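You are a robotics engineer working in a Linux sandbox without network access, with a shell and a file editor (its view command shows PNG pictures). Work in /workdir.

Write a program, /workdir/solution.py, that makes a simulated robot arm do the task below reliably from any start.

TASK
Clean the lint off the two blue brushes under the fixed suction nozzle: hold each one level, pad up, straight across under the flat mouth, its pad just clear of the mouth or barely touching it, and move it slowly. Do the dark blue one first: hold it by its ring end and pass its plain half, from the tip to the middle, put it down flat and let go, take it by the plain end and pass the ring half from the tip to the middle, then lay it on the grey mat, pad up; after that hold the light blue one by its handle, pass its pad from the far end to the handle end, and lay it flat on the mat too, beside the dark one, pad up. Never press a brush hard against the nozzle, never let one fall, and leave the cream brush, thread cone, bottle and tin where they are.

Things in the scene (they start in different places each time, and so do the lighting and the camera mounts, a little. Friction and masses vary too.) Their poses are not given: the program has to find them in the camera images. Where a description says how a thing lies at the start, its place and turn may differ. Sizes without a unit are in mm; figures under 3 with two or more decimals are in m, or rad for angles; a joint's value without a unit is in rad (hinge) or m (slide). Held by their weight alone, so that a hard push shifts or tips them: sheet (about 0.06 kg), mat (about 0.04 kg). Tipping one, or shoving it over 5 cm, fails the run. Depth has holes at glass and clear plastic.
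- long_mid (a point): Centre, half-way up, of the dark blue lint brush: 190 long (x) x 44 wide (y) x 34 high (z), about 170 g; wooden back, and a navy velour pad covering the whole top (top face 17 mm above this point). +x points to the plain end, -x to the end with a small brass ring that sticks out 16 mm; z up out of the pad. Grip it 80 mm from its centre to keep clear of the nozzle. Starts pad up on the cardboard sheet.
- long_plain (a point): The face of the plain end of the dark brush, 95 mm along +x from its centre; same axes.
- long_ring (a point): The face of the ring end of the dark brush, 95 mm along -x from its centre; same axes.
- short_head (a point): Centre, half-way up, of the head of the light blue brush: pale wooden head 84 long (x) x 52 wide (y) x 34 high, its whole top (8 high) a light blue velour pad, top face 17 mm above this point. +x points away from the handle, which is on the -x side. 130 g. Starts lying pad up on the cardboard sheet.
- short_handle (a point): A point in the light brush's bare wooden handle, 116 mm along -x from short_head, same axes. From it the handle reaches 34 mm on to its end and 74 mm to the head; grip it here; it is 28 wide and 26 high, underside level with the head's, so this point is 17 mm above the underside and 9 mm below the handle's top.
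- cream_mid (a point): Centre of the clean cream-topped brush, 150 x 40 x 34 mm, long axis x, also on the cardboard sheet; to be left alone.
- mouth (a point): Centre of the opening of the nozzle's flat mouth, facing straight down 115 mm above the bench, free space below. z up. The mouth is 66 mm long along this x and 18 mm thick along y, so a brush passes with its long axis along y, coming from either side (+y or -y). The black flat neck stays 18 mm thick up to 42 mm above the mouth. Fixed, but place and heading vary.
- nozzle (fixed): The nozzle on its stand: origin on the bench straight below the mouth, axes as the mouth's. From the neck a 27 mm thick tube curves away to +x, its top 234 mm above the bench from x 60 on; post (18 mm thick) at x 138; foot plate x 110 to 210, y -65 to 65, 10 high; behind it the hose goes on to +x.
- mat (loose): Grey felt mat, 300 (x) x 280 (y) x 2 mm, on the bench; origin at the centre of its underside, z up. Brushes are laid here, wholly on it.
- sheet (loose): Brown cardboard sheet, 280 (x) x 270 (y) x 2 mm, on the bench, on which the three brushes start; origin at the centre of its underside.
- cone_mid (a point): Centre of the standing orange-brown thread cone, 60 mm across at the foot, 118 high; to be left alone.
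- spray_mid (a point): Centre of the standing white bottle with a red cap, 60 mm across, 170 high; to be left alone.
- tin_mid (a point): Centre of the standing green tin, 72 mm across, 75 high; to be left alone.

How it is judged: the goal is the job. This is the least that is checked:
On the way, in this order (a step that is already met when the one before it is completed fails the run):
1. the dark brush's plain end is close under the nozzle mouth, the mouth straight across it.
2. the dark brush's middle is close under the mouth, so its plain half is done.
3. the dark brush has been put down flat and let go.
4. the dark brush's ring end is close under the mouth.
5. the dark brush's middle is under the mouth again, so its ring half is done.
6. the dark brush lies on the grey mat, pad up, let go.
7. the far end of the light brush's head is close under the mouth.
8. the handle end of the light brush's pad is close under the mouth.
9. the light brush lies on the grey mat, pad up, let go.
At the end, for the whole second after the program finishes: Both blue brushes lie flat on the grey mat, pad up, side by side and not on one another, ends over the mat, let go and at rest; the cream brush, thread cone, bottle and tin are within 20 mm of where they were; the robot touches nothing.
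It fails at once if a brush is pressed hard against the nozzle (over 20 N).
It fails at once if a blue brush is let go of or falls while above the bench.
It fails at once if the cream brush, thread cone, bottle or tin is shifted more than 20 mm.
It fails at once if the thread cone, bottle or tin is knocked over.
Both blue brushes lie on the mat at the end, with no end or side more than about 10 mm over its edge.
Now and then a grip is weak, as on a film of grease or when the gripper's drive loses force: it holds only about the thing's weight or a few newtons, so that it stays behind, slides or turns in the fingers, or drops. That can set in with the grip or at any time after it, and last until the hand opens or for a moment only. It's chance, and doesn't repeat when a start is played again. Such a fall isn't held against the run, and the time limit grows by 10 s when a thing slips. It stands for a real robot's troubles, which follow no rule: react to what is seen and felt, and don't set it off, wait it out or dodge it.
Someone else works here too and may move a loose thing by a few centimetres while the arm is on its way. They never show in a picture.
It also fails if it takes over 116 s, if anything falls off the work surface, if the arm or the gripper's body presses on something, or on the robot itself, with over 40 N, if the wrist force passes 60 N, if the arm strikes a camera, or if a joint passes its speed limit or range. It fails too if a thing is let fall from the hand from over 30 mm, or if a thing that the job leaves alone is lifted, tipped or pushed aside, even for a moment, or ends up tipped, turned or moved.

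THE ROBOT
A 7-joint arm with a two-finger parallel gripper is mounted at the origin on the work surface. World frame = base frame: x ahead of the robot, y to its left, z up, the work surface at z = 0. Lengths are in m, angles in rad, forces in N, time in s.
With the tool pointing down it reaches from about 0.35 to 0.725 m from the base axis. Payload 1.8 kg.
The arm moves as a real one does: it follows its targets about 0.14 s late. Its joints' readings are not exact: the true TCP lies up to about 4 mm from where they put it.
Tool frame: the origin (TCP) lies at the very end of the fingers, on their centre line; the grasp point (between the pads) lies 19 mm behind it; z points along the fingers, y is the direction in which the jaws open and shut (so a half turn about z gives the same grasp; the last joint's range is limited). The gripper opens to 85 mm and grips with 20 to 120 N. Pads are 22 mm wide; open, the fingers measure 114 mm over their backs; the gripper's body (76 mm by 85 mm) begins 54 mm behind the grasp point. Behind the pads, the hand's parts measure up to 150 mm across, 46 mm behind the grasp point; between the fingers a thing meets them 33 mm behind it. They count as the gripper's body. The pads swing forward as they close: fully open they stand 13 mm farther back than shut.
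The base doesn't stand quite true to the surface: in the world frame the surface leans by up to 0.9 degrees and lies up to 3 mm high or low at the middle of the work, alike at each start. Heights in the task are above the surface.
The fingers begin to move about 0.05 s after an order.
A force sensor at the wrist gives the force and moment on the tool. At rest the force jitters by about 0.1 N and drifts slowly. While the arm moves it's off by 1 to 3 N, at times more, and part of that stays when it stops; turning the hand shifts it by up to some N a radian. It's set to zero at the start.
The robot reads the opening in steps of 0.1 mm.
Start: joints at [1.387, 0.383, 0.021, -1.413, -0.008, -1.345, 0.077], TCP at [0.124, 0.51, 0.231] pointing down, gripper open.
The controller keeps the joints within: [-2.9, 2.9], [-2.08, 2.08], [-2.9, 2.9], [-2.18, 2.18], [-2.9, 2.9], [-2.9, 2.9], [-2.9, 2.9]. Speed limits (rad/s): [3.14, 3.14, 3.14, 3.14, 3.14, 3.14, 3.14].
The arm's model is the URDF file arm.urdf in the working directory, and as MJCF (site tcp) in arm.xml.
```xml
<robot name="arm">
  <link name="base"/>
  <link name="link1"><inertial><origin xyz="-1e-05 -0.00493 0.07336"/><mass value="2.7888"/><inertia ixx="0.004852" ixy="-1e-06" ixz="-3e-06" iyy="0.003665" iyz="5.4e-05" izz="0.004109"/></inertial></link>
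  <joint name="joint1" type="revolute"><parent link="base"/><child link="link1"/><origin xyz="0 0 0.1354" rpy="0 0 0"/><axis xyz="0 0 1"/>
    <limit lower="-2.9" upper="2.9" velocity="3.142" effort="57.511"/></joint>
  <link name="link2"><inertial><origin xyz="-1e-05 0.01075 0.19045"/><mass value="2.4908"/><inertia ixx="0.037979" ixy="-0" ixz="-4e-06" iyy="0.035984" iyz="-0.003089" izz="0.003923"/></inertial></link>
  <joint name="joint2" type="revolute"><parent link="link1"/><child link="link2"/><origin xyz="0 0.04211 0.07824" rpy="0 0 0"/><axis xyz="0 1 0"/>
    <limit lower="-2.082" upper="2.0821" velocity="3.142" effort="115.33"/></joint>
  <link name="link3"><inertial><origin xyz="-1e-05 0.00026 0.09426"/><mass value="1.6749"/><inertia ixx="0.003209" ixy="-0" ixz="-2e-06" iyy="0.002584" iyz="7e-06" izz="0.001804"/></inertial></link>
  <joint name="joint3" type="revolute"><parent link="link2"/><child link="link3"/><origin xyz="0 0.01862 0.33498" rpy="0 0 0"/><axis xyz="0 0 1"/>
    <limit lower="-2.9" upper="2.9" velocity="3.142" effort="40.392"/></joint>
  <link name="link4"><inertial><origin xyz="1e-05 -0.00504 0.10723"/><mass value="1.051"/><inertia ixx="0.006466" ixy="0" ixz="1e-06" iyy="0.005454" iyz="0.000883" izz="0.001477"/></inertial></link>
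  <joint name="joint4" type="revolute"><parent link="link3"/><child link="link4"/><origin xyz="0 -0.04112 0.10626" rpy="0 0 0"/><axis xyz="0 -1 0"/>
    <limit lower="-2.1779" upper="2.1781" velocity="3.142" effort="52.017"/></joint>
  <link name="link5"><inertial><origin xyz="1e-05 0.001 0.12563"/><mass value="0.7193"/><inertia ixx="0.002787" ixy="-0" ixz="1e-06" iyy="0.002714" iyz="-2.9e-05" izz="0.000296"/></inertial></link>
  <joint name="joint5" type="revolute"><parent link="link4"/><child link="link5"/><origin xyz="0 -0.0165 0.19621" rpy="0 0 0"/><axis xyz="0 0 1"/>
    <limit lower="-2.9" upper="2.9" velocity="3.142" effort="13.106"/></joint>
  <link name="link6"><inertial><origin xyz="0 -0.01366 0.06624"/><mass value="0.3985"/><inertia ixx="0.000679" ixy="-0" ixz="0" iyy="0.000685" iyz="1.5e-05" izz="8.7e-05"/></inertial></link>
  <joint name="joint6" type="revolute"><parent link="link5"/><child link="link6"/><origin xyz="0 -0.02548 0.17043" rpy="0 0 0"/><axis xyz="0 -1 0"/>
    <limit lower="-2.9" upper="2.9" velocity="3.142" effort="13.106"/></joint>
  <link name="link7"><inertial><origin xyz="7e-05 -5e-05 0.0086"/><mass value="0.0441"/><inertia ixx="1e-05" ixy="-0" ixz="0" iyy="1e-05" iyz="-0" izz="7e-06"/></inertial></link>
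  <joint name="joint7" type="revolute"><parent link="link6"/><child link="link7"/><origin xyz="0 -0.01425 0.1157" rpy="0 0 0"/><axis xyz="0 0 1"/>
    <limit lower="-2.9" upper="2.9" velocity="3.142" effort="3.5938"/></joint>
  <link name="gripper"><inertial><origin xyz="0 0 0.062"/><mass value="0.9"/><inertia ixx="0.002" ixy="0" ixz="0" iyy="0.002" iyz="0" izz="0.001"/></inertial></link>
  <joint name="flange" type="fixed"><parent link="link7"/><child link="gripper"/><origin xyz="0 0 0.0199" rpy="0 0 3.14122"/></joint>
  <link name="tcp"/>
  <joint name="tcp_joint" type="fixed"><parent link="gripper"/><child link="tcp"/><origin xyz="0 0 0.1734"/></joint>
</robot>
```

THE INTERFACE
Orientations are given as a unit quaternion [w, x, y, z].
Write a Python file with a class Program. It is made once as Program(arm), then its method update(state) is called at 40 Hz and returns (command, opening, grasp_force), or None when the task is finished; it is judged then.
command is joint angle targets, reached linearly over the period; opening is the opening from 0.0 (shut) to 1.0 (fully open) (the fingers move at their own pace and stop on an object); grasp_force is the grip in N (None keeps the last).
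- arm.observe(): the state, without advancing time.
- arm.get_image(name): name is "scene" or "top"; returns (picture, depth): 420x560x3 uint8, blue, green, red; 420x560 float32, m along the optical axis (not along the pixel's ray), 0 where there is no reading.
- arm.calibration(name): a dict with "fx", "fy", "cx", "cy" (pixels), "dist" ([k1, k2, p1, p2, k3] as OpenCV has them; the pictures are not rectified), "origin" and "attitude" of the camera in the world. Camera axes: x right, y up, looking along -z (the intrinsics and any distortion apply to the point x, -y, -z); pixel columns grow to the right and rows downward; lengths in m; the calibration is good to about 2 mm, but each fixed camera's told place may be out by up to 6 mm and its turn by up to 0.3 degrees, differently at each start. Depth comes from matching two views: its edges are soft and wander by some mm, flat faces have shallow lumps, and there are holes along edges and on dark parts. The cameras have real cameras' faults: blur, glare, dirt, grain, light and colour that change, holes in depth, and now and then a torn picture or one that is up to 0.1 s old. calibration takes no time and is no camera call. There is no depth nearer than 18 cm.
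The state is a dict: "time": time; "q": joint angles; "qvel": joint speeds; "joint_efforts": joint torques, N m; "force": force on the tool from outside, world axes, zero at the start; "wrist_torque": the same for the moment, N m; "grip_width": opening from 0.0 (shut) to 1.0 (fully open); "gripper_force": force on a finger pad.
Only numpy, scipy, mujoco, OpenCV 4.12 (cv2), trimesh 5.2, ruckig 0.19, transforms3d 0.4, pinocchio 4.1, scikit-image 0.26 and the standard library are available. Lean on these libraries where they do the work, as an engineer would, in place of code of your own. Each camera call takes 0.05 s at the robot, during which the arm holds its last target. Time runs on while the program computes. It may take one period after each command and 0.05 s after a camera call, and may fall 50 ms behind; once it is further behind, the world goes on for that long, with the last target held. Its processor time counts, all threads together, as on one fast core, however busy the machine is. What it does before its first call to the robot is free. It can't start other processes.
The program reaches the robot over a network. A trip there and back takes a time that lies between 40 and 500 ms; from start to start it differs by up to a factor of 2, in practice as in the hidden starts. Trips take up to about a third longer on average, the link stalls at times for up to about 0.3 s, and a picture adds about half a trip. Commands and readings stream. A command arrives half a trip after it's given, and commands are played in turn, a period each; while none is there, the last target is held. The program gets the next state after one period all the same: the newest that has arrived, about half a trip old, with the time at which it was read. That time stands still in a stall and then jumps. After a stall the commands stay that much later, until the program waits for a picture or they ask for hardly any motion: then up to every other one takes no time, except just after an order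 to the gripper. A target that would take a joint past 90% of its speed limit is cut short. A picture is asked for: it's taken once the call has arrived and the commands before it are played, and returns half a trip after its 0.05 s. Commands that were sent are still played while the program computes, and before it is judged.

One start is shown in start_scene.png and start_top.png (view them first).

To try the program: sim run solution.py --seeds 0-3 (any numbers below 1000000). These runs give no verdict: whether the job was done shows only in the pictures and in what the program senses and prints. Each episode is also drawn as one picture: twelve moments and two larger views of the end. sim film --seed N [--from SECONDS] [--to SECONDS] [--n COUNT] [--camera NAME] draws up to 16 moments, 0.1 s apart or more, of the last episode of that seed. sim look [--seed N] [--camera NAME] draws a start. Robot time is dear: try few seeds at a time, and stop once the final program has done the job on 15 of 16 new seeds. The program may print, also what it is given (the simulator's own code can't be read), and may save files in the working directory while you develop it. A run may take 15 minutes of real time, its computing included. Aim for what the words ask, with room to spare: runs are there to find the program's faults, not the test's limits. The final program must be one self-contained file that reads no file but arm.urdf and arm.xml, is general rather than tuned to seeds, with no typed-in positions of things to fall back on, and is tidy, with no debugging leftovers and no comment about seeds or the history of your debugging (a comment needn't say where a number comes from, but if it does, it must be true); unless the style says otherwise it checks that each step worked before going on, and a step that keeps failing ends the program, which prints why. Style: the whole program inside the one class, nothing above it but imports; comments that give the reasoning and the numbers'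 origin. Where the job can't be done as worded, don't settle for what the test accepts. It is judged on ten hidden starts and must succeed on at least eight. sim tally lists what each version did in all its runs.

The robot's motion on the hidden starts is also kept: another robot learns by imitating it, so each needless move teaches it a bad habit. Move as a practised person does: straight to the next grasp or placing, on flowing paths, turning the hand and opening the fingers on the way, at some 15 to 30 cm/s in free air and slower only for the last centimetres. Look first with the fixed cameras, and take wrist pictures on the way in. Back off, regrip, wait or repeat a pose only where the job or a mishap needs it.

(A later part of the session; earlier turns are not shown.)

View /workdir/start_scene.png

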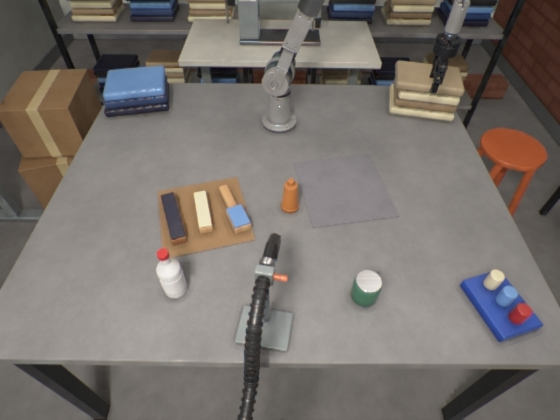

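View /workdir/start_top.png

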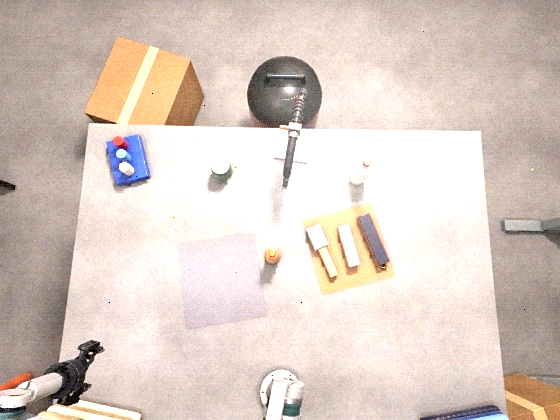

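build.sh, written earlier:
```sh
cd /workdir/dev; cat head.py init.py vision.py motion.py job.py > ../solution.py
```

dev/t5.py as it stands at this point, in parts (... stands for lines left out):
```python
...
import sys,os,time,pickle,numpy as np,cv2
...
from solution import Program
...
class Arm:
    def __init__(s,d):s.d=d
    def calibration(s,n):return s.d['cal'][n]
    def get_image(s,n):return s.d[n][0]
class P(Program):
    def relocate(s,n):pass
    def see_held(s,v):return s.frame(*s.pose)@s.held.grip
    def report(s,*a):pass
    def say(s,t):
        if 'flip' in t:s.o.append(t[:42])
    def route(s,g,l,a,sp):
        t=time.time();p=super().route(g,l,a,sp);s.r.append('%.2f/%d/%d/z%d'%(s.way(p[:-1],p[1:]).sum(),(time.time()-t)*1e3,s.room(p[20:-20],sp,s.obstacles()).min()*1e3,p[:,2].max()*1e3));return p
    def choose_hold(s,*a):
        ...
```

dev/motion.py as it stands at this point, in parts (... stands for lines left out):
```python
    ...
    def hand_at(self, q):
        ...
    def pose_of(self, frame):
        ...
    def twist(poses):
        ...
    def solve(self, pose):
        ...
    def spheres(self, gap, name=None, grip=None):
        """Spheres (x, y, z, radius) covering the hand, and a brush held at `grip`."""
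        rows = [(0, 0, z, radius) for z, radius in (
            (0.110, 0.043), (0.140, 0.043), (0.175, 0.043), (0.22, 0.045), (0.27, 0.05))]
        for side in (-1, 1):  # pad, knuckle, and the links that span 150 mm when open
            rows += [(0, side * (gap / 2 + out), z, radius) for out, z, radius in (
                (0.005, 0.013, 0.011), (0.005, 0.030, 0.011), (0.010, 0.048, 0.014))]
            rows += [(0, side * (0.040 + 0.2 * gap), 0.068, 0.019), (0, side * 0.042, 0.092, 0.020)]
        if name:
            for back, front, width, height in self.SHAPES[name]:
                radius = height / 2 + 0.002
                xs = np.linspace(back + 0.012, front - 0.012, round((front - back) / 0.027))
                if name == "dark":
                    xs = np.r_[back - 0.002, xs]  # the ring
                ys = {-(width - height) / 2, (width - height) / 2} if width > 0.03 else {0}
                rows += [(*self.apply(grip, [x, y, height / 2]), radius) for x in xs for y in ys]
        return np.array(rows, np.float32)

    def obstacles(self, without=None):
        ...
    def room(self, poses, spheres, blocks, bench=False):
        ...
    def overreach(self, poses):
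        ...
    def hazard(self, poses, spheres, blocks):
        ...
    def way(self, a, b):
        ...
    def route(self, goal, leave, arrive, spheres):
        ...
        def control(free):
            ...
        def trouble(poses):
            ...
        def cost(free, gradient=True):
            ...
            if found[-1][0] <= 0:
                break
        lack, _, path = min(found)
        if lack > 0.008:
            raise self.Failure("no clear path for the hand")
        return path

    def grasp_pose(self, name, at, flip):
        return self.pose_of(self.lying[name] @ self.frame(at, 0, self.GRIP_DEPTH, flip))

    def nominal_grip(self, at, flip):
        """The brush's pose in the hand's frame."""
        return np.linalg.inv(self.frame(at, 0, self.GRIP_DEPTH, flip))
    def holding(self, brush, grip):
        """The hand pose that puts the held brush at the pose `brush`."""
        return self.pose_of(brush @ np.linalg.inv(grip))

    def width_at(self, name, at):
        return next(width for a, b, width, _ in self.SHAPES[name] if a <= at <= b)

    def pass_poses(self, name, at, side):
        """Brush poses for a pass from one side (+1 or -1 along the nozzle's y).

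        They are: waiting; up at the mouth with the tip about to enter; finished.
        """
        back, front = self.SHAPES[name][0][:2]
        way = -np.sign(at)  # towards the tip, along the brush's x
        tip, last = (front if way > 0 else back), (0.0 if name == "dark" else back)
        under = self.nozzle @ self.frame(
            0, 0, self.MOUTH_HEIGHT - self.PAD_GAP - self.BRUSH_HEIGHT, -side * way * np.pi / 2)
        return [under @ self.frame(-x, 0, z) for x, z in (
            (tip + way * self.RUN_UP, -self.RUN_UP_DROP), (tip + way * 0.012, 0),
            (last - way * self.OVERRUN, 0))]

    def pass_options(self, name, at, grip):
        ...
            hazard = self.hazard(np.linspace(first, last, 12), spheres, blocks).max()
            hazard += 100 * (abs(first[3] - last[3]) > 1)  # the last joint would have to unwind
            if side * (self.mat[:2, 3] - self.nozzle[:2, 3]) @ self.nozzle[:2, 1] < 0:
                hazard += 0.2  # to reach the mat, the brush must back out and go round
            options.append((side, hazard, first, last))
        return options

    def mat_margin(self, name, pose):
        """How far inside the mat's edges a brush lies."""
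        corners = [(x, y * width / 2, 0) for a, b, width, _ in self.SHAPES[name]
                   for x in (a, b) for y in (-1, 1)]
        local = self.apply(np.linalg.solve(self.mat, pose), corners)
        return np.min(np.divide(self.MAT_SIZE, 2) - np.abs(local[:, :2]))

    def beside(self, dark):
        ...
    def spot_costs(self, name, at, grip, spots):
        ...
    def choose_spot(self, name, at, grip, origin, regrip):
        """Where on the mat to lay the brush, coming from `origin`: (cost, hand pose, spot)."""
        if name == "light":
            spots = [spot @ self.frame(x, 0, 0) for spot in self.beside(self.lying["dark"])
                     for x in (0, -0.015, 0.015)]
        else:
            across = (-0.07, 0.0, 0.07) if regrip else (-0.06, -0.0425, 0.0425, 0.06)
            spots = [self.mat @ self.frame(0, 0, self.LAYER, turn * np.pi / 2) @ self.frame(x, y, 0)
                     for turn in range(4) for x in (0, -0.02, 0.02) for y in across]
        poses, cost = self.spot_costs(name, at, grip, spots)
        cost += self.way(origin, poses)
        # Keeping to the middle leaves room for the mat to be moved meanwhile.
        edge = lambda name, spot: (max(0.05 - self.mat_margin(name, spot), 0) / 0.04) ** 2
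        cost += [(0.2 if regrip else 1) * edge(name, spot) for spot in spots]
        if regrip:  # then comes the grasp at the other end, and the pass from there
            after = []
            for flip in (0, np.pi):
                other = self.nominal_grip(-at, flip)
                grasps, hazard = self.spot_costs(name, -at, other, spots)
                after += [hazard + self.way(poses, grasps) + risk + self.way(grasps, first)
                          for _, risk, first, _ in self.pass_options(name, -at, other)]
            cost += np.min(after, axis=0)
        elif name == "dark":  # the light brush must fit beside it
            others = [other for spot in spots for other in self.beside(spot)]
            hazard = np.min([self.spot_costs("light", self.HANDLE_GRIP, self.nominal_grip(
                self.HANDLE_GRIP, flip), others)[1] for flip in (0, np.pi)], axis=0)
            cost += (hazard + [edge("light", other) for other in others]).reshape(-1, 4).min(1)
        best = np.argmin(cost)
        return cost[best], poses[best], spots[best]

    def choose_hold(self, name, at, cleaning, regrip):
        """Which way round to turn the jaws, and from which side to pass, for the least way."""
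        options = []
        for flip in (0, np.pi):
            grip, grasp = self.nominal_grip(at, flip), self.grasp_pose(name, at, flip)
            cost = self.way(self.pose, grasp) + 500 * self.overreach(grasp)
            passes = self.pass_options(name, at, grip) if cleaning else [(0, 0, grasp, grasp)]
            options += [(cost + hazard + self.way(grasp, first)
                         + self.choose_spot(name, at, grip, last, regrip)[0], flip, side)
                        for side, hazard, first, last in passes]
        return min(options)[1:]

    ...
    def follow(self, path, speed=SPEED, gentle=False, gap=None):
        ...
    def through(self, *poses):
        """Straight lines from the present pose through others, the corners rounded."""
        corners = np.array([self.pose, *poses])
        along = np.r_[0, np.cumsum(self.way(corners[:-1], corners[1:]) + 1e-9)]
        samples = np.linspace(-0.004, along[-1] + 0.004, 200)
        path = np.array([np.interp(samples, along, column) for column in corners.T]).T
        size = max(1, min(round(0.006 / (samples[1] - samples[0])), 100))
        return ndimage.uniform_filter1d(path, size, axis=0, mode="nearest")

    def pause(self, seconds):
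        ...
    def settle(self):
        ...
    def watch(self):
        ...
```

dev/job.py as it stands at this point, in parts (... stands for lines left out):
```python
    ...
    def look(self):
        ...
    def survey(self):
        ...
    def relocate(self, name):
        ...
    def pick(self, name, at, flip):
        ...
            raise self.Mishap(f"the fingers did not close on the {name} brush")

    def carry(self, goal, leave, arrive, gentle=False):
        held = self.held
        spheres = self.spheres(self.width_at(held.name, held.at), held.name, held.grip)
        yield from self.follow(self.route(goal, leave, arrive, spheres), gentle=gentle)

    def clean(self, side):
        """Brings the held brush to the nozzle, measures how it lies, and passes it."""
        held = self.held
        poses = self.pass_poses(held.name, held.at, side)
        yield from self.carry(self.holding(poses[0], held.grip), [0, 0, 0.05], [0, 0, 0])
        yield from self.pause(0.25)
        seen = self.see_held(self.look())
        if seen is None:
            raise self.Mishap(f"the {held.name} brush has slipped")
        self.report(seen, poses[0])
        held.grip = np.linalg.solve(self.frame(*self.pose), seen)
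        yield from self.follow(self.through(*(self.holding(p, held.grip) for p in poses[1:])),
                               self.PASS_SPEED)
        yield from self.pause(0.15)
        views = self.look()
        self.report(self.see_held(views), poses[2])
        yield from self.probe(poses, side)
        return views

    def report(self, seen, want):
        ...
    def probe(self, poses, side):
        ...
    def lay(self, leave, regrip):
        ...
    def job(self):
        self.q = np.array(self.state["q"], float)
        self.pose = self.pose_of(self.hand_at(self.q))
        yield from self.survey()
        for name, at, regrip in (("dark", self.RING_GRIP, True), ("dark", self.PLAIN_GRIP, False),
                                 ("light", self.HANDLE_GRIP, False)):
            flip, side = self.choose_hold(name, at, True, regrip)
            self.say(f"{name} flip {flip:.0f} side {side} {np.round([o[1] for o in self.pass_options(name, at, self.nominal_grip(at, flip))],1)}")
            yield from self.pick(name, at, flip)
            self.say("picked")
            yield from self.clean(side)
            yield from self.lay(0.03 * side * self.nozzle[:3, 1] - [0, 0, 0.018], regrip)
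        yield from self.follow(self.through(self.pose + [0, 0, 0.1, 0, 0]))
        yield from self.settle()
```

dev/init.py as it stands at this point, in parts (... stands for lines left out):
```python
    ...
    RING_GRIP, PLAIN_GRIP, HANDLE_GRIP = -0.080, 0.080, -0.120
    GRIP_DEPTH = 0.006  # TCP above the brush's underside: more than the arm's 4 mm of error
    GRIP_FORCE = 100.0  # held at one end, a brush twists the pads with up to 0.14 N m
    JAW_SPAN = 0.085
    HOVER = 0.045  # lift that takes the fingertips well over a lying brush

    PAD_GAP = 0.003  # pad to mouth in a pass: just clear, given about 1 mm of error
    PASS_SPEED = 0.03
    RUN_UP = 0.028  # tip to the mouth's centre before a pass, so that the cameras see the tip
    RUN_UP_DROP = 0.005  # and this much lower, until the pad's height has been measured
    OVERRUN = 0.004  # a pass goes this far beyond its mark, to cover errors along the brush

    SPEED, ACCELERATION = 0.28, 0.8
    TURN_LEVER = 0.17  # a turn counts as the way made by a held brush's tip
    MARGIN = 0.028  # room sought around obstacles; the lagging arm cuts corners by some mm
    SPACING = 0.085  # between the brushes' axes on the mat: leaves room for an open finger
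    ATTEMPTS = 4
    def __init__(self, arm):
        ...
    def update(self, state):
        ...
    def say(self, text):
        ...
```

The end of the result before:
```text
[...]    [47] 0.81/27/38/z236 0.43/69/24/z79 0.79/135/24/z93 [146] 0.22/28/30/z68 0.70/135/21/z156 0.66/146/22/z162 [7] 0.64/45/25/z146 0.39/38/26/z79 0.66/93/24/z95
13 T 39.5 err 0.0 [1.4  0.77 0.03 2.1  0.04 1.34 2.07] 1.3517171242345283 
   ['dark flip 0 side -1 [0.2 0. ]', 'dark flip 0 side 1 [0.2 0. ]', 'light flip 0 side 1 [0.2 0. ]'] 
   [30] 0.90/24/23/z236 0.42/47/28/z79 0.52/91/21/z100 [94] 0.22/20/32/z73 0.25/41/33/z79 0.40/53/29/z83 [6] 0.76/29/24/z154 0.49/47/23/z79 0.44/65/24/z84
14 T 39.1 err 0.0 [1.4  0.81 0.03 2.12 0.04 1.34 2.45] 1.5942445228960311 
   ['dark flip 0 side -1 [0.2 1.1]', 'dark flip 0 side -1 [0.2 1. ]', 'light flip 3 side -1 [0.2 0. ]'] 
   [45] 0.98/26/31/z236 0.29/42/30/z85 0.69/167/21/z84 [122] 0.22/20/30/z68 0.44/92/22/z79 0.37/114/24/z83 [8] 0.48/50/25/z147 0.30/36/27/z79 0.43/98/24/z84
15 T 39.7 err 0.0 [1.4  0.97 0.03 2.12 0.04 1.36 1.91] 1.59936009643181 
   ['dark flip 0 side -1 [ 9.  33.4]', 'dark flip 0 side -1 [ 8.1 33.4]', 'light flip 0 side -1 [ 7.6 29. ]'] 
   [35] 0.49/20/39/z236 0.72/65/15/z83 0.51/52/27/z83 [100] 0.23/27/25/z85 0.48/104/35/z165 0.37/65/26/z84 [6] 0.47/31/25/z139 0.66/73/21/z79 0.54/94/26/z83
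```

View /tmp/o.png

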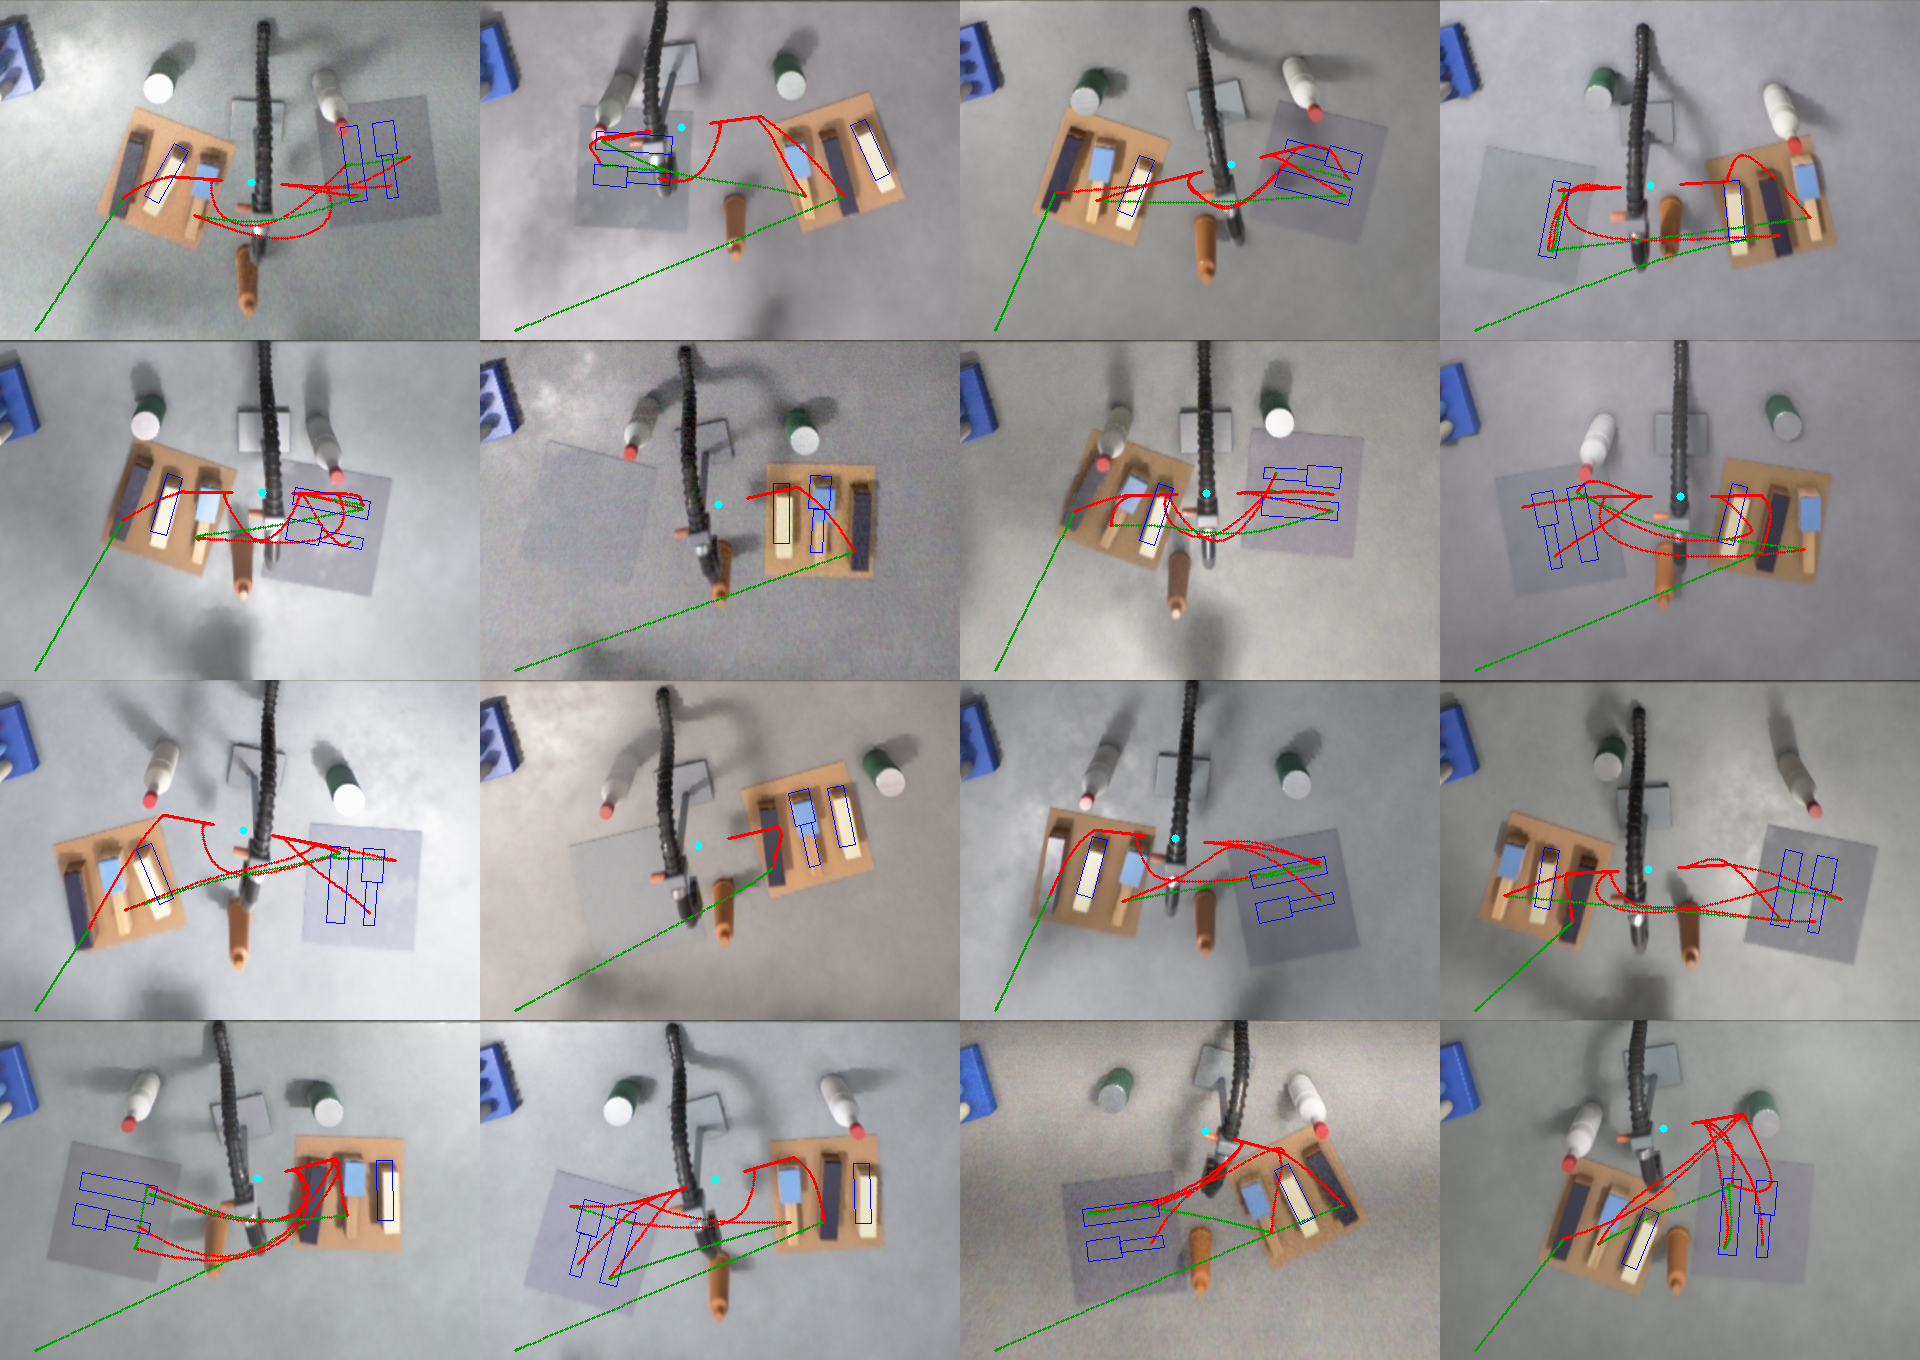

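```bash
cd /workdir/dev; python - <<'E'
s=open('motion.py').read()
a=s.index("    def route(");b=s.index("    def grasp_pose")
s=s[:a]+'''    def spread(self, corners, count):
        """Evenly spaced poses along straight lines through the corners."""
        corners = np.array(corners)
        along = np.r_[0, np.cumsum(self.way(corners[:-1], corners[1:]) + 1e-9)]
        samples = np.linspace(0, along[-1], count)
        return np.array([np.interp(samples, along, column) for column in corners.T]).T

    def arcs(self, start, goal, leave):
        """Rough ways to go: backing out first or not, more or less high and near the base."""
        for further, up, back, turned in itertools.product(
                (0, 3.5) if leave[:2].any() else (0,), (0.0, 0.08, 0.15, 0.24), (0.0, 0.09, 0.18),
                ((0.2, 0.5, 0.8), (1, 1, 1), (0, 0, 0))):
            out = start + further * leave * [1, 1, 0, 0, 0]
            arch = out + np.outer([0.1, 0.5, 0.9], goal - out)
            arch[:, 2] = max(start[2], goal[2]) + up * np.array([0.9, 1, 0.9])
            radius = np.linalg.norm(arch[:, :2], axis=1, keepdims=True)
            arch[:, :2] *= np.maximum(1 - back * np.c_[[0.4, 1, 0.4]] / radius, 0.33 / radius)
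            arch[:, 3] = start[3] + np.multiply(turned, goal[3] - start[3])
            yield [start, out, *arch, goal]

    def route(self, goal, leave, arrive, spheres):
        """A short, smooth path to `goal` that keeps clear of everything.

        It is a spline that sets off along `leave` and comes in from `arrive`. Its free control
        points start on the best rough arc, and are then pulled taut against the obstacles.
        """
        start, blocks, free = self.pose, self.obstacles(), 8
        leave, arrive = np.r_[leave, 0, 0], np.r_[arrive, 0, 0]
        head = np.array([start, start + leave / 2, start + leave])
        tail = np.array([goal + arrive, goal + arrive / 2, goal])
        knots = np.r_[0, 0, 0, 0, np.linspace(0.05, 0.95, free + 2), 1, 1, 1, 1]
        basis = BSpline.design_matrix(np.linspace(0, 1, 50), knots, 3).toarray()
        scale = np.array([1, 1, 1, self.TURN_LEVER, self.TURN_LEVER])
        first, second = (np.diff(np.eye(free + 6), n, axis=0) for n in (1, 2))
        stiffness = 2 * first.T @ first + 4 * second.T @ second
        ends = self.room([start, goal], spheres, blocks).min(1)

        def control(x):
            return np.vstack([head, x.reshape(free, 5) / scale, tail])

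        def shortfall(path):
            """The path's ends may be tight, as under the mouth; from there the room must grow."""
            wanted = np.minimum(0.014, np.minimum(ends[0] + 0.1 * self.way(start, path),
                                                  ends[1] + 0.1 * self.way(goal, path)) - 0.002)
            return max(0, np.max(wanted - self.room(path, spheres, blocks).min(1)),
                       self.overreach(path).max() - 0.008)

        def rank(x):
            path = basis @ control(x)
            return self.way(path[:-1], path[1:]).sum() + 60 * shortfall(path)

        def cost(x):
            points = control(x)
            poses = basis @ points + np.vstack([np.zeros(5), np.diag(2e-4 / scale)[:4]])[:, None]
            lack = np.maximum(self.MARGIN - self.room(poses, spheres, blocks, bench=True), 0)
            here, *nudged = (4 * (lack ** 2).sum(-1) + 6000 * lack.max(-1) ** 3
                             + 300 * self.overreach(poses) ** 2)
            pull = stiffness @ (points * scale)
            slope = 2 * pull
            slope[:, :4] += basis.T @ (np.array(nudged) - here).T / 2e-4
            return np.sum(points * scale * pull) + here.sum(), slope[3:-3].ravel()

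        guesses = sorted(((self.spread(arc, free + 2)[1:-1] * scale).ravel()
                          for arc in self.arcs(head[2], tail[0], leave)), key=rank)
        found = []
        for guess in guesses[:5]:
            x = optimize.minimize(cost, guess, jac=True, method="L-BFGS-B",
                                  options=dict(maxfun=50, ftol=1e-4)).x
            path = BSpline(knots, control(x), 3)(np.linspace(0, 1, 150))
            found.append((shortfall(path), len(found), path))
            if found[-1][0] < 0.002:
                break
        lack, _, path = min(found)
        if lack > 0.01:
            raise self.Failure("no clear path for the hand")
        return path

'''+s[b:]
a=s.index("    def pass_poses(");b=s.index("    def mat_margin")
s=s[:a]+'''    def pass_poses(self, name, at, line):
        """Brush poses for a pass: waiting; up at the mouth, the tip about to enter; finished.

        The line is the side (+1 or -1 along the nozzle's y), the run-up, and a shift along
        the mouth.
        """
        side, run_up, shift = line
        back, front = self.SHAPES[name][0][:2]
        way = -np.sign(at)  # towards the tip, along the brush's x
        tip, last = (front if way > 0 else back), (0.0 if name == "dark" else back)
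        under = self.nozzle @ self.frame(
            shift, 0, self.MOUTH_HEIGHT - self.PAD_GAP - self.BRUSH_HEIGHT, -side * way * np.pi / 2)
        return [under @ self.frame(-x, 0, z) for x, z in (
            (tip + way * run_up, -self.RUN_UP_DROP), (tip + way * min(run_up, 0.014), 0),
            (last - way * self.OVERRUN, 0))]

    def pass_options(self, name, at, grip):
        """For either side of the nozzle, its best line: (cost, line, first and last hand pose).

        Where something stands close, the run-up is cut short or the brush keeps 5 mm off
        centre, at which the mouth still spans the wider pad.
        """
        spheres = self.spheres(self.width_at(name, at), name, grip)
        blocks = self.obstacles(without=name)[2:]  # the pass is meant to come close to the neck
        options = []
        for side in (-1, 1):
            lines = []
            for line in itertools.product([side], self.RUN_UPS, (0.0, -0.005, 0.005)):
                first, _, last = (self.holding(p, grip) for p in self.pass_poses(name, at, line))
                cost = self.hazard(np.linspace(first, last, 10), spheres, blocks).max()
                cost += 0.1 * (line[1] != self.RUN_UPS[0]) + 30 * abs(line[2])
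                cost += 100 * (abs(first[3] - last[3]) > 1)  # the last joint would unwind
                if side * (self.mat[:2, 3] - self.nozzle[:2, 3]) @ self.nozzle[:2, 1] < 0:
                    cost += 0.2  # to reach the mat, the brush must back out and go round
                lines.append((cost, line, first, last))
            options.append(min(lines))
        return options

'''+s[b:]
s=s.replace("for _, risk, first, _ in self.pass_options","for risk, _, first, _ in self.pass_options")
s=s.replace("flip, side)\n                        for side, hazard, first, last in passes]","flip, line)\n                        for hazard, line, first, last in passes]")
s=s.replace('''                if name == "dark":
                    xs = np.r_[back - 0.002, xs]  # the ring
''','').replace('''        return np.array(rows, np.float32)''','''        if name == "dark":
            rows.append((*self.apply(grip, [-0.101, 0, 0.017]), 0.011))  # the ring
        return np.array(rows, np.float32)''')
a=s.index("        corners = np.array([self.pose, *poses])");b=s.index("    def pause")
s=s[:a]+'''        path = self.spread([self.pose, *poses], 150)
        half = min(round(0.003 / (self.way(path[0], path[1]) + 1e-9)), 30)
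        path = np.pad(path, ((half, half), (0, 0)), mode="edge")
        return ndimage.uniform_filter1d(path, 2 * half + 1, axis=0, mode="nearest")

'''+s[b:]
open('motion.py','w').write(s)
s=open('job.py').read()
s=s.replace("def clean(self, side)","def clean(self, line)").replace("held.at, side)","held.at, line)").replace("probe(poses, side)","probe(poses, line)").replace("flip, side = ","flip, line = ").replace("self.clean(side)","self.clean(line)").replace("0.03 * side *","0.03 * line[0] *").replace("side {side}","{line}").replace("[o[1] for","[o[0] for")
open('job.py','w').write(s)
s=open('init.py').read()
s=s.replace("    RUN_UP = 0.028  # tip to the mouth's centre before a pass, so that the cameras see the tip","    RUN_UPS = (0.028, 0.004)  # tip to the mouth's centre before a pass; the long one shows the tip")
open('init.py','w').write(s)
E
sed -i 's/t\[:42\]/t/' t5.py; sh build.sh; OMP_NUM_THREADS=1 python t5.py
```

View /tmp/o.png

```text
0 T 38.0 err 0.0 [1.4  0.95 0.03 2.03 0.04 1.42 2.29] 1.3095111488403344 
   ['dark flip 3 (1, 0.028, 0.0) [0.  0.2]', 'dark flip 3 (-1, 0.028, 0.0) [0.  0.2]', 'light flip 0 (-1, 0.028, 0.0) [0.  0.2]'] 
   [69] 0.51/53/43/z236 0.32/64/29/z79 0.58/146/21/z147 [97] 0.23/30/32/z74 0.27/58/35/z80 0.37/80/27/z83 [11] 0.50/50/27/z106 0.76/129/23/z290 0.43/86/26/z84
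1 T 37.6 err 0.0 [1.4  0.87 0.03 2.15 0.03 1.34 1.79] 1.0318775706035144 
   ['dark flip 0 (-1, 0.028, 0.0) [0.2 0. ]', 'dark flip 0 (1, 0.028, 0.0) [0.2 0. ]', 'light flip 0 (-1, 0.028, 0.0) [0.2 0. ]'] 
   [76] 0.93/70/42/z236 0.42/65/29/z79 0.33/108/26/z84 [105] 0.22/30/32/z73 0.15/66/32/z79 0.19/82/28/z84 [11] 0.67/56/24/z151 0.39/47/31/z79 0.33/91/20/z84
2 T 38.0 err 0.0 [1.4  0.8  0.03 1.86 0.04 1.34 2.19] 1.272707357474474 
   ['dark flip 3 (1, 0.028, 0.0) [0.  0.2]', 'dark flip 3 (-1, 0.028, 0.0) [0.  0.2]', 'light flip 0 (1, 0.028, 0.0) [0.  0.2]'] 
   [66] 0.49/45/44/z236 0.35/59/27/z80 0.52/182/23/z151 [97] 0.22/33/32/z74 0.22/70/33/z79 0.31/87/36/z84 [14] 0.75/51/25/z139 0.30/63/30/z79 0.71/83/21/z208
3 T 43.0 err 0.0 [1.4  0.78 0.03 2.15 0.04 1.34 2.19] 1.6615222776071548 
   ['dark flip 0 (1, 0.028, 0.005) [4.1 2.1]', 'dark flip 0 (1, 0.028, 0.005) [4.1 2.1]', 'light flip 0 (-1, 0.028, 0.005) [4.  3.8]'] 
   [69] 0.85/74/47/z236 0.89/134/24/z270 0.41/97/28/z83 [108] 0.22/37/32/z74 0.37/67/33/z79 0.41/105/26/z83 [11] 0.88/46/25/z118 0.43/77/38/z79 0.91/251/22/z172
4 T 37.3 err 0.0 [1.4  0.78 0.03 2.   0.03 1.34 2.17] 1.392082606779046 
   ['dark flip 3 (1, 0.028, 0.0) [0.  0.2]', 'dark flip 3 (-1, 0.028, 0.0) [0.  0.2]', 'light flip 0 (-1, 0.028, 0.0) [0.  0.2]'] 
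   [56] 0.54/40/44/z236 0.32/53/29/z79 0.52/164/13/z176 [86] 0.22/29/32/z74 0.14/53/32/z79 0.25/70/34/z83 [12] 0.63/59/26/z145 0.71/127/25/z158 0.25/155/19/z84
5 T 41.5 err 0.0 [1.4  1.01 0.03 2.15 0.04 1.37 2.18] 1.1382658409450386 
   ['dark flip 0 (-1, 0.028, 0.0) [0.2 0. ]', 'dark flip 0 (1, 0.028, 0.0) [0.2 0. ]', 'light flip 0 (1, 0.028, 0.0) [0.2 0. ]'] 
   [60] 0.95/80/45/z236 0.43/58/29/z79 0.66/556/-1/z176 [91] 0.23/28/33/z75 0.29/61/34/z79 0.36/73/34/z84 [10] 0.82/46/25/z146 0.78/92/24/z274 0.42/63/26/z83
6 T 36.7 err 0.0 [1.4  0.85 0.03 1.9  0.03 1.34 2.17] 1.3599975704749312 
   ['dark flip 3 (1, 0.028, 0.0) [0.  0.2]', 'dark flip 3 (-1, 0.028, 0.0) [0.  0.2]', 'light flip 3 (1, 0.028, 0.0) [0.  0.2]'] 
   [68] 0.53/41/44/z236 0.28/60/29/z79 0.48/140/16/z119 [88] 0.22/29/32/z74 0.18/63/34/z79 0.30/82/26/z83 [11] 0.68/57/24/z132 0.26/48/28/z79 0.51/139/18/z118
7 T 40.7 err 0.0 [1.4  0.87 0.03 2.15 0.04 1.38 1.97] 1.6962315889461712 
   ['dark flip 0 (-1, 0.028, 0.0) [0.2 0. ]', 'dark flip 0 (1, 0.028, 0.0) [0.2 0. ]', 'light flip 0 (1, 0.028, 0.0) [0.2 0. ]'] 
   [63] 0.84/69/39/z236 0.39/73/27/z79 0.63/152/16/z179 [89] 0.22/29/32/z74 0.25/50/35/z80 0.38/108/26/z84 [13] 0.68/67/25/z139 0.86/128/24/z272 0.48/69/25/z84
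8 T 38.2 err 0.0 [1.4  0.81 0.03 1.93 0.04 1.34 2.14] 1.703892319421092 
   ['dark flip 0 (1, 0.028, 0.0) [0.  0.2]', 'dark flip 0 (-1, 0.028, 0.0) [0.  0.2]', 'light flip 0 (-1, 0.028, 0.0) [0.  0.2]'] 
   [58] 0.37/42/41/z236 0.52/57/27/z79 0.52/130/24/z129 [103] 0.23/36/32/z74 0.24/61/35/z80 0.40/82/27/z84 [14] 0.62/62/26/z92 0.61/84/22/z86 0.46/75/26/z83
9 T 38.8 err 0.0 [1.4  0.68 0.03 2.03 0.04 1.34 1.97] 1.5546201831785744 
   ['dark flip 0 (-1, 0.028, 0.0) [0.2 0. ]', 'dark flip 0 (1, 0.028, 0.0) [0.2 0. ]', 'light flip 0 (-1, 0.028, 0.0) [0.2 0. ]'] 
   [63] 0.82/51/23/z236 0.36/62/29/z79 0.54/182/5/z169 [138] 0.22/41/32/z74 0.13/83/33/z79 0.25/80/33/z84 [15] 0.70/66/24/z149 0.35/70/31/z79 0.65/141/23/z180
10 T 37.2 err 0.0 [1.4  0.72 0.03 1.99 0.04 1.34 2.34] 1.6777314254693199 
   ['dark flip 0 (1, 0.028, 0.0) [0.  0.2]', 'dark flip 0 (-1, 0.028, 0.0) [0.  0.2]', 'light flip 0 (-1, 0.028, 0.0) [0.  0.2]'] 
   [72] 0.45/48/42/z236 0.37/73/28/z79 0.54/233/20/z154 [134] 0.23/37/32/z74 0.23/65/35/z79 0.35/116/26/z83 [14] 0.63/52/24/z149 0.53/197/15/z79 0.40/64/26/z84
11 T 40.5 err 0.0 [1.4  0.75 0.03 2.05 0.04 1.34 2.13] 1.4065167788476973 
   ['dark flip 3 (1, 0.028, 0.0) [0.  0.2]', 'dark flip 3 (-1, 0.028, 0.0) [0.  0.2]', 'light flip 0 (1, 0.028, 0.0) [0.  0.2]'] 
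   [81] 0.46/61/41/z236 0.30/64/29/z79 0.72/208/14/z180 [106] 0.22/30/32/z74 0.35/74/37/z79 0.50/122/28/z83 [14] 0.78/50/24/z147 0.33/45/30/z79 1.01/140/23/z268
12 T 43.4 err 0.0 [1.4  0.76 0.03 2.14 0.04 1.43 2.74] 1.4785538863035308 
   ['dark flip 0 (-1, 0.028, 0.0) [0.2 0.7]', 'dark flip 0 (-1, 0.028, 0.0) [0.2 0.7]', 'light flip 3 (-1, 0.028, 0.0) [0.2 0.5]'] 
   [87] 0.81/53/41/z236 0.43/77/27/z79 0.97/160/23/z286 [112] 0.22/33/32/z74 0.68/141/23/z156 0.66/175/24/z161 [14] 0.65/64/25/z145 0.40/53/29/z79 0.66/176/25/z95
13 T 39.7 err 0.0 [1.4  0.77 0.03 2.12 0.04 1.34 2.07] 1.383402756468366 
   ['dark flip 0 (-1, 0.028, 0.0) [0.2 0. ]', 'dark flip 0 (1, 0.028, 0.0) [0.2 0. ]', 'light flip 0 (1, 0.028, 0.0) [0.2 0. ]'] 
   [82] 0.90/60/24/z236 0.42/79/27/z79 0.54/219/21/z103 [104] 0.23/45/33/z75 0.25/71/35/z79 0.41/109/35/z84 [20] 0.76/67/25/z150 0.50/89/25/z79 0.44/97/25/z83
14 T 37.5 err 0.0 [1.4  0.98 0.03 2.14 0.04 1.38 1.56] 1.4817351319792227 
   ['dark flip 0 (-1, 0.028, 0.0) [0.2 0.1]', 'dark flip 0 (1, 0.004, 0.0) [0.2 0.1]', 'light flip 0 (-1, 0.028, 0.0) [0.2 0. ]'] 
   [65] 0.98/62/28/z236 0.29/67/31/z79 0.37/176/25/z84 [114] 0.22/38/32/z74 0.36/100/25/z79 0.39/117/26/z83 [16] 0.45/50/25/z146 0.31/56/27/z79 0.56/108/26/z83
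15 T 37.3 err 0.0 [1.4  0.93 0.03 2.12 0.04 1.34 1.88] 1.5275161214627042 
   ['dark flip 0 (-1, 0.004, -0.005) [ 1.4 26.7]', 'dark flip 0 (-1, 0.004, -0.005) [ 0.6 26.7]', 'light flip 0 (-1, 0.004, -0.005) [ 0.3 22.4]'] 
   [95] 0.49/64/41/z236 0.70/134/25/z82 0.52/109/26/z84 [132] 0.23/44/28/z75 0.36/126/26/z79 0.37/112/26/z83 [18] 0.48/44/25/z143 0.64/70/26/z79 0.54/102/25/z83
```

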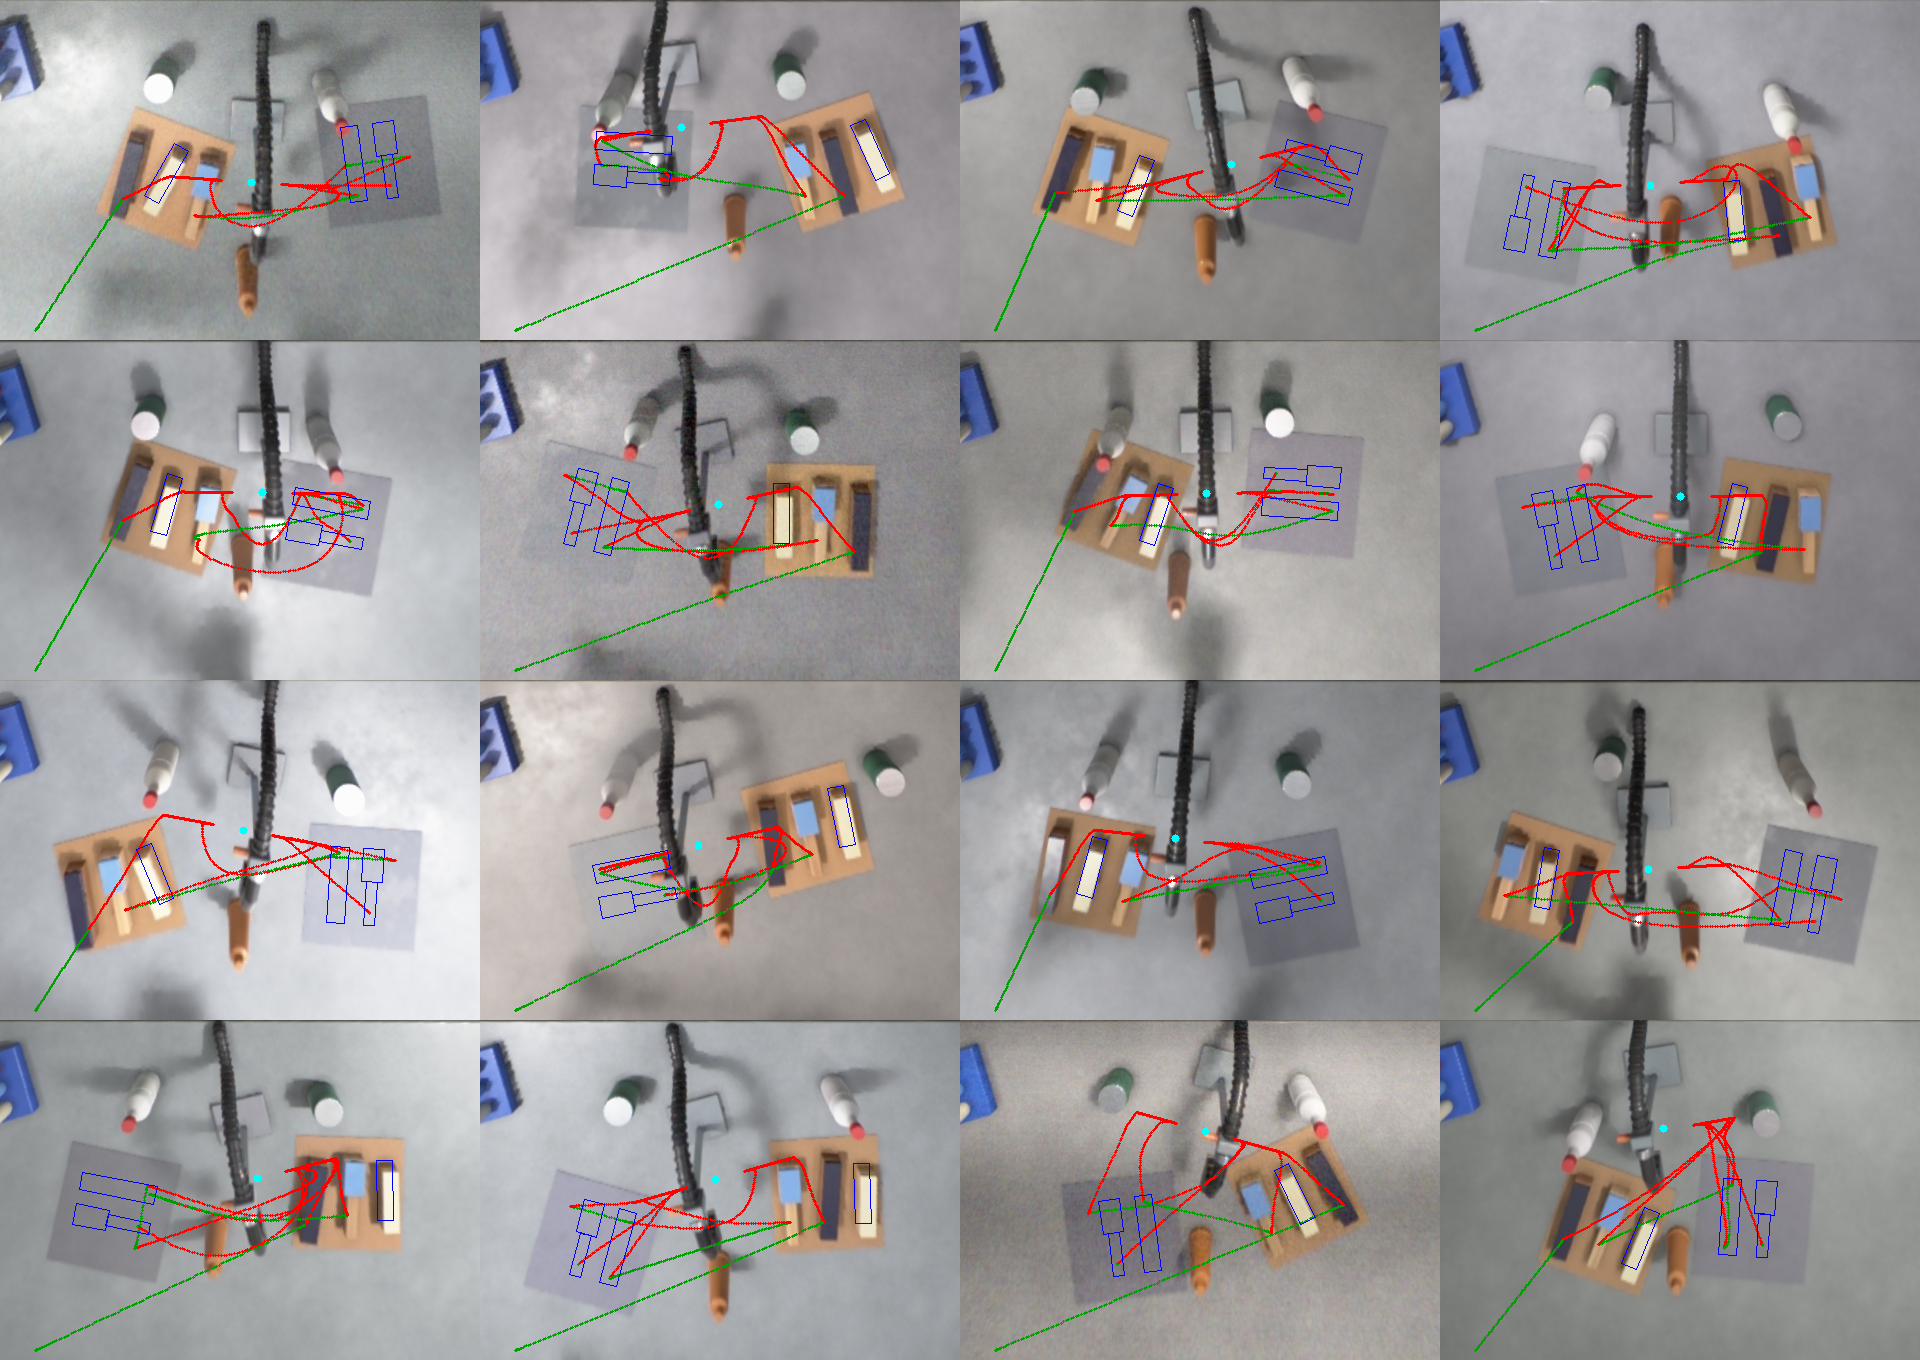

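```bash
cd /workdir/dev; mkdir -p ../logs; cat > logtail.py <<'E'


import pickle, os
Base = Program
class Program(Base):
    PROBE = False
    def __init__(s, arm):
        super().__init__(arm); s.L=[]; s.I=[]; s.S=[]
        s.tag=int(abs(arm.calibration('top')['origin'][0])*1e7); s.cal={n:arm.calibration(n) for n in('scene','top')}
    def say(s,t):
        s.S.append((len(s.L),t)); super().say(t)
    def picture(s,n):
        v=super().picture(n); s.I.append((len(s.L),n,v.image,v.depth.astype('f4'),s.pose.copy(),None if s.held is None else dict(vars(s.held)),{k:x.copy() for k,x in s.lying.items()})); return v
    def dump(s):
        pickle.dump(dict(L=s.L,I=s.I,S=s.S,cal=s.cal,cams={n:c.pose for n,c in s.cameras.items()},nozzle=s.nozzle,mat=s.mat,fixed=s.fixed),open(f'/workdir/logs/t{s.tag}.pkl','wb'))
    def update(s,st):
        if not s.L: print('TAG',s.tag)
        c=super().update(st)
        s.L.append((st,s.q.copy(),s.pose.copy(),s.gap,s.held is not None))
        if c is None or len(s.L)%400==0: s.dump()
        return c
    def probe(s,poses,line):
        if not s.PROBE: return
        s.say('probe'); p=s.pose.copy(); yield from s.pause(.3); f0=s.state['force'][2]
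        for i in range(130):
            s.solve(p+[0,0,i*.00006,0,0]); yield
            if s.state['force'][2]<f0-2.5: break
        s.say('probe end'); yield from s.follow(s.through(p))
E
cat > go.sh <<'E'
# usage: go.sh seeds [probe]
cd /workdir; sh dev/build.sh; cat solution.py dev/logtail.py > dev/logged.py
[ -n "$2" ] && sed -i 's/PROBE = False/PROBE = True/' dev/logged.py
sim run dev/logged.py --seeds $1 | tee /tmp/o.txt
python - <<'P'
import re,os
for s,f in re.findall(r'seed (\d+):.*?TAG (\d+)',open('/tmp/o.txt').read(),re.S):
    if os.path.exists(f'/workdir/logs/t{f}.pkl'): os.rename(f'/workdir/logs/t{f}.pkl',f'/workdir/logs/s{s}.pkl')
P
E
time sh go.sh 0-1 probe; python -c "import matplotlib"; ls ../pics
```

```text
seed 0: ran (57.83 s, 0.97 s of it while the program computed)
  peaks (forces smoothed over 0.04 s; joint_speed as a share of its limit): {'wrist_N': 8.6, 'joint_speed': 0.45}
  printed:
    TAG 3025699
       0.0 s  dark flip 3 (1, 0.028, 0.0) [0.  0.2]
       3.7 s  relocate dark (np.float64(0.9735211941234104), np.float64(0.8282051282051283)) 1 [ 3.65360442 -0.53144965]
       3.7 s  room 0.009943634271621704
       5.3 s  picked
       7.3 s  held [-7.3  3.2 -2.1] pitch 0.55 (np.float64(0.9233990571705887), [np.float64(-0.3), np.float64(0.1)], array([0.98095238, 0.82222222]))
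      12.8 s  held [ 1.3 -0.9  0.1] pitch -0.19 (np.float64(0.9052544869419165), [np.float64(0.6), np.float64(-0.4)], array([0.56190476, 0.44126984]))
      12.8 s  probe
      15.4 s  probe end
      19.2 s  release
      19.6 s  dark flip 3 (-1, 0.028, 0.0) [0.  0.2]
      21.1 s  relocate dark (np.float64(0.9616131282403647), np.float64(0.7294871794871794)) 1 [-0.32099443 -2.17641882]
      21.1 s  room 0.20049023628234863
      22.9 s  picked
      24.8 s  held [-1.1 -0.1 -1.3] pitch -1.08 (np.float64(0.9199526350745444), [np.float64(0.4), np.float64(-0.3)], array([0.87301587, 0.85079365]))
      30.0 s  held [0.5 1.1 0.6] pitch 0.11 (np.float64(0.9133231369976585), [np.float64(0.2), np.float64(0.0)], array([0.55873016, 0.51111111]))
      30.0 s  probe
      33.0 s  probe end
      36.0 s  release
      36.3 s  light flip 0 (-1, 0.028, 0.0) [0.  0.2]
      38.7 s  relocate light (np.float64(0.9726395082950301), np.float64(0.8156565656565656)) 1 [ 3.11739122 -2.18696717]
      38.7 s  room 0.03998904675245285
      40.3 s  picked
      43.8 s  held [-6.1  1.5 -1.5] pitch 0.77 (np.float64(0.8972502794589247), [np.float64(-0.3), np.float64(0.3)], array([0.9047619 , 0.91836735]))
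      49.0 s  held [-0.7 -1.8  0.2] pitch -0.03 (np.float64(0.8993278591562811), [np.float64(0.2), np.float64(0.0)], array([0.94557823, 0.86394558]))
      49.0 s  probe
      51.7 s  probe end
      54.7 s  release
seed 1: stopped at 26.43 s: the program stopped with an error, or used up its computing time (26.43 s, 0.81 s of it while the program computed)
  peaks (forces smoothed over 0.04 s; joint_speed as a share of its limit): {'wrist_N': 8.48, 'joint_speed': 0.28}
  printed:
    Traceback (most recent call last):
      File "/workdir/dev/logged.py", line 1038, in update
        c=super().update(st)
      File "/workdir/dev/logged.py", line 85, in update
        next(self.steps)
        ~~~~^^^^^^^^^^^^
      File "/workdir/dev/logged.py", line 1017, in job
        yield from self.clean(line)
      File "/workdir/dev/logged.py", line 972, in clean
        raise self.Mishap(f"the {held.name} brush has slipped")
    program.Program.Mishap: the dark brush has slipped
    TAG 2847424
       0.0 s  dark flip 0 (-1, 0.028, 0.0) [0.2 0. ]
       5.1 s  relocate dark (np.float64(0.9685481132695123), np.float64(0.8474358974358974)) 1 [ 0.5199918  -0.28265076]
       5.1 s  room 0.02913825213909149
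       6.8 s  picked
       9.1 s  held [-0.5  2.2 -1.4] pitch -0.16 (np.float64(0.9341482837539398), [np.float64(0.2), np.float64(-0.4)], array([0.98412698, 0.58412698]))
      14.4 s  held [2.3 0.5 0. ] pitch -0.27 (np.float64(0.944377664618343), [np.float64(-0.2), np.float64(-0.1)], array([0.5047619 , 0.40952381]))
      14.4 s  probe
      17.2 s  probe end
      20.2 s  release
      20.5 s  dark flip 0 (1, 0.028, 0.0) [0.2 0. ]
      22.1 s  relocate dark (np.float64(0.93820892481828), np.float64(0.7871794871794872)) 2 [0.19332127 0.94640332]
      22.1 s  room 0.10501334071159363
      24.1 s  picked
seed 0 drawn, picture: /workdir/pics/film_18_0.png
seed 1 drawn, picture: /workdir/pics/film_18_1.png
2 run
film_18_0.png
film_18_1.png
look_1.png
look_2.png
look_3.png
look_4.png

real	1m16.436s
user	0m0.059s
sys	0m0.022s
Traceback (most recent call last):
  File "<string>", line 1, in <module>
    import matplotlib
ModuleNotFoundError: No module named 'matplotlib'
```

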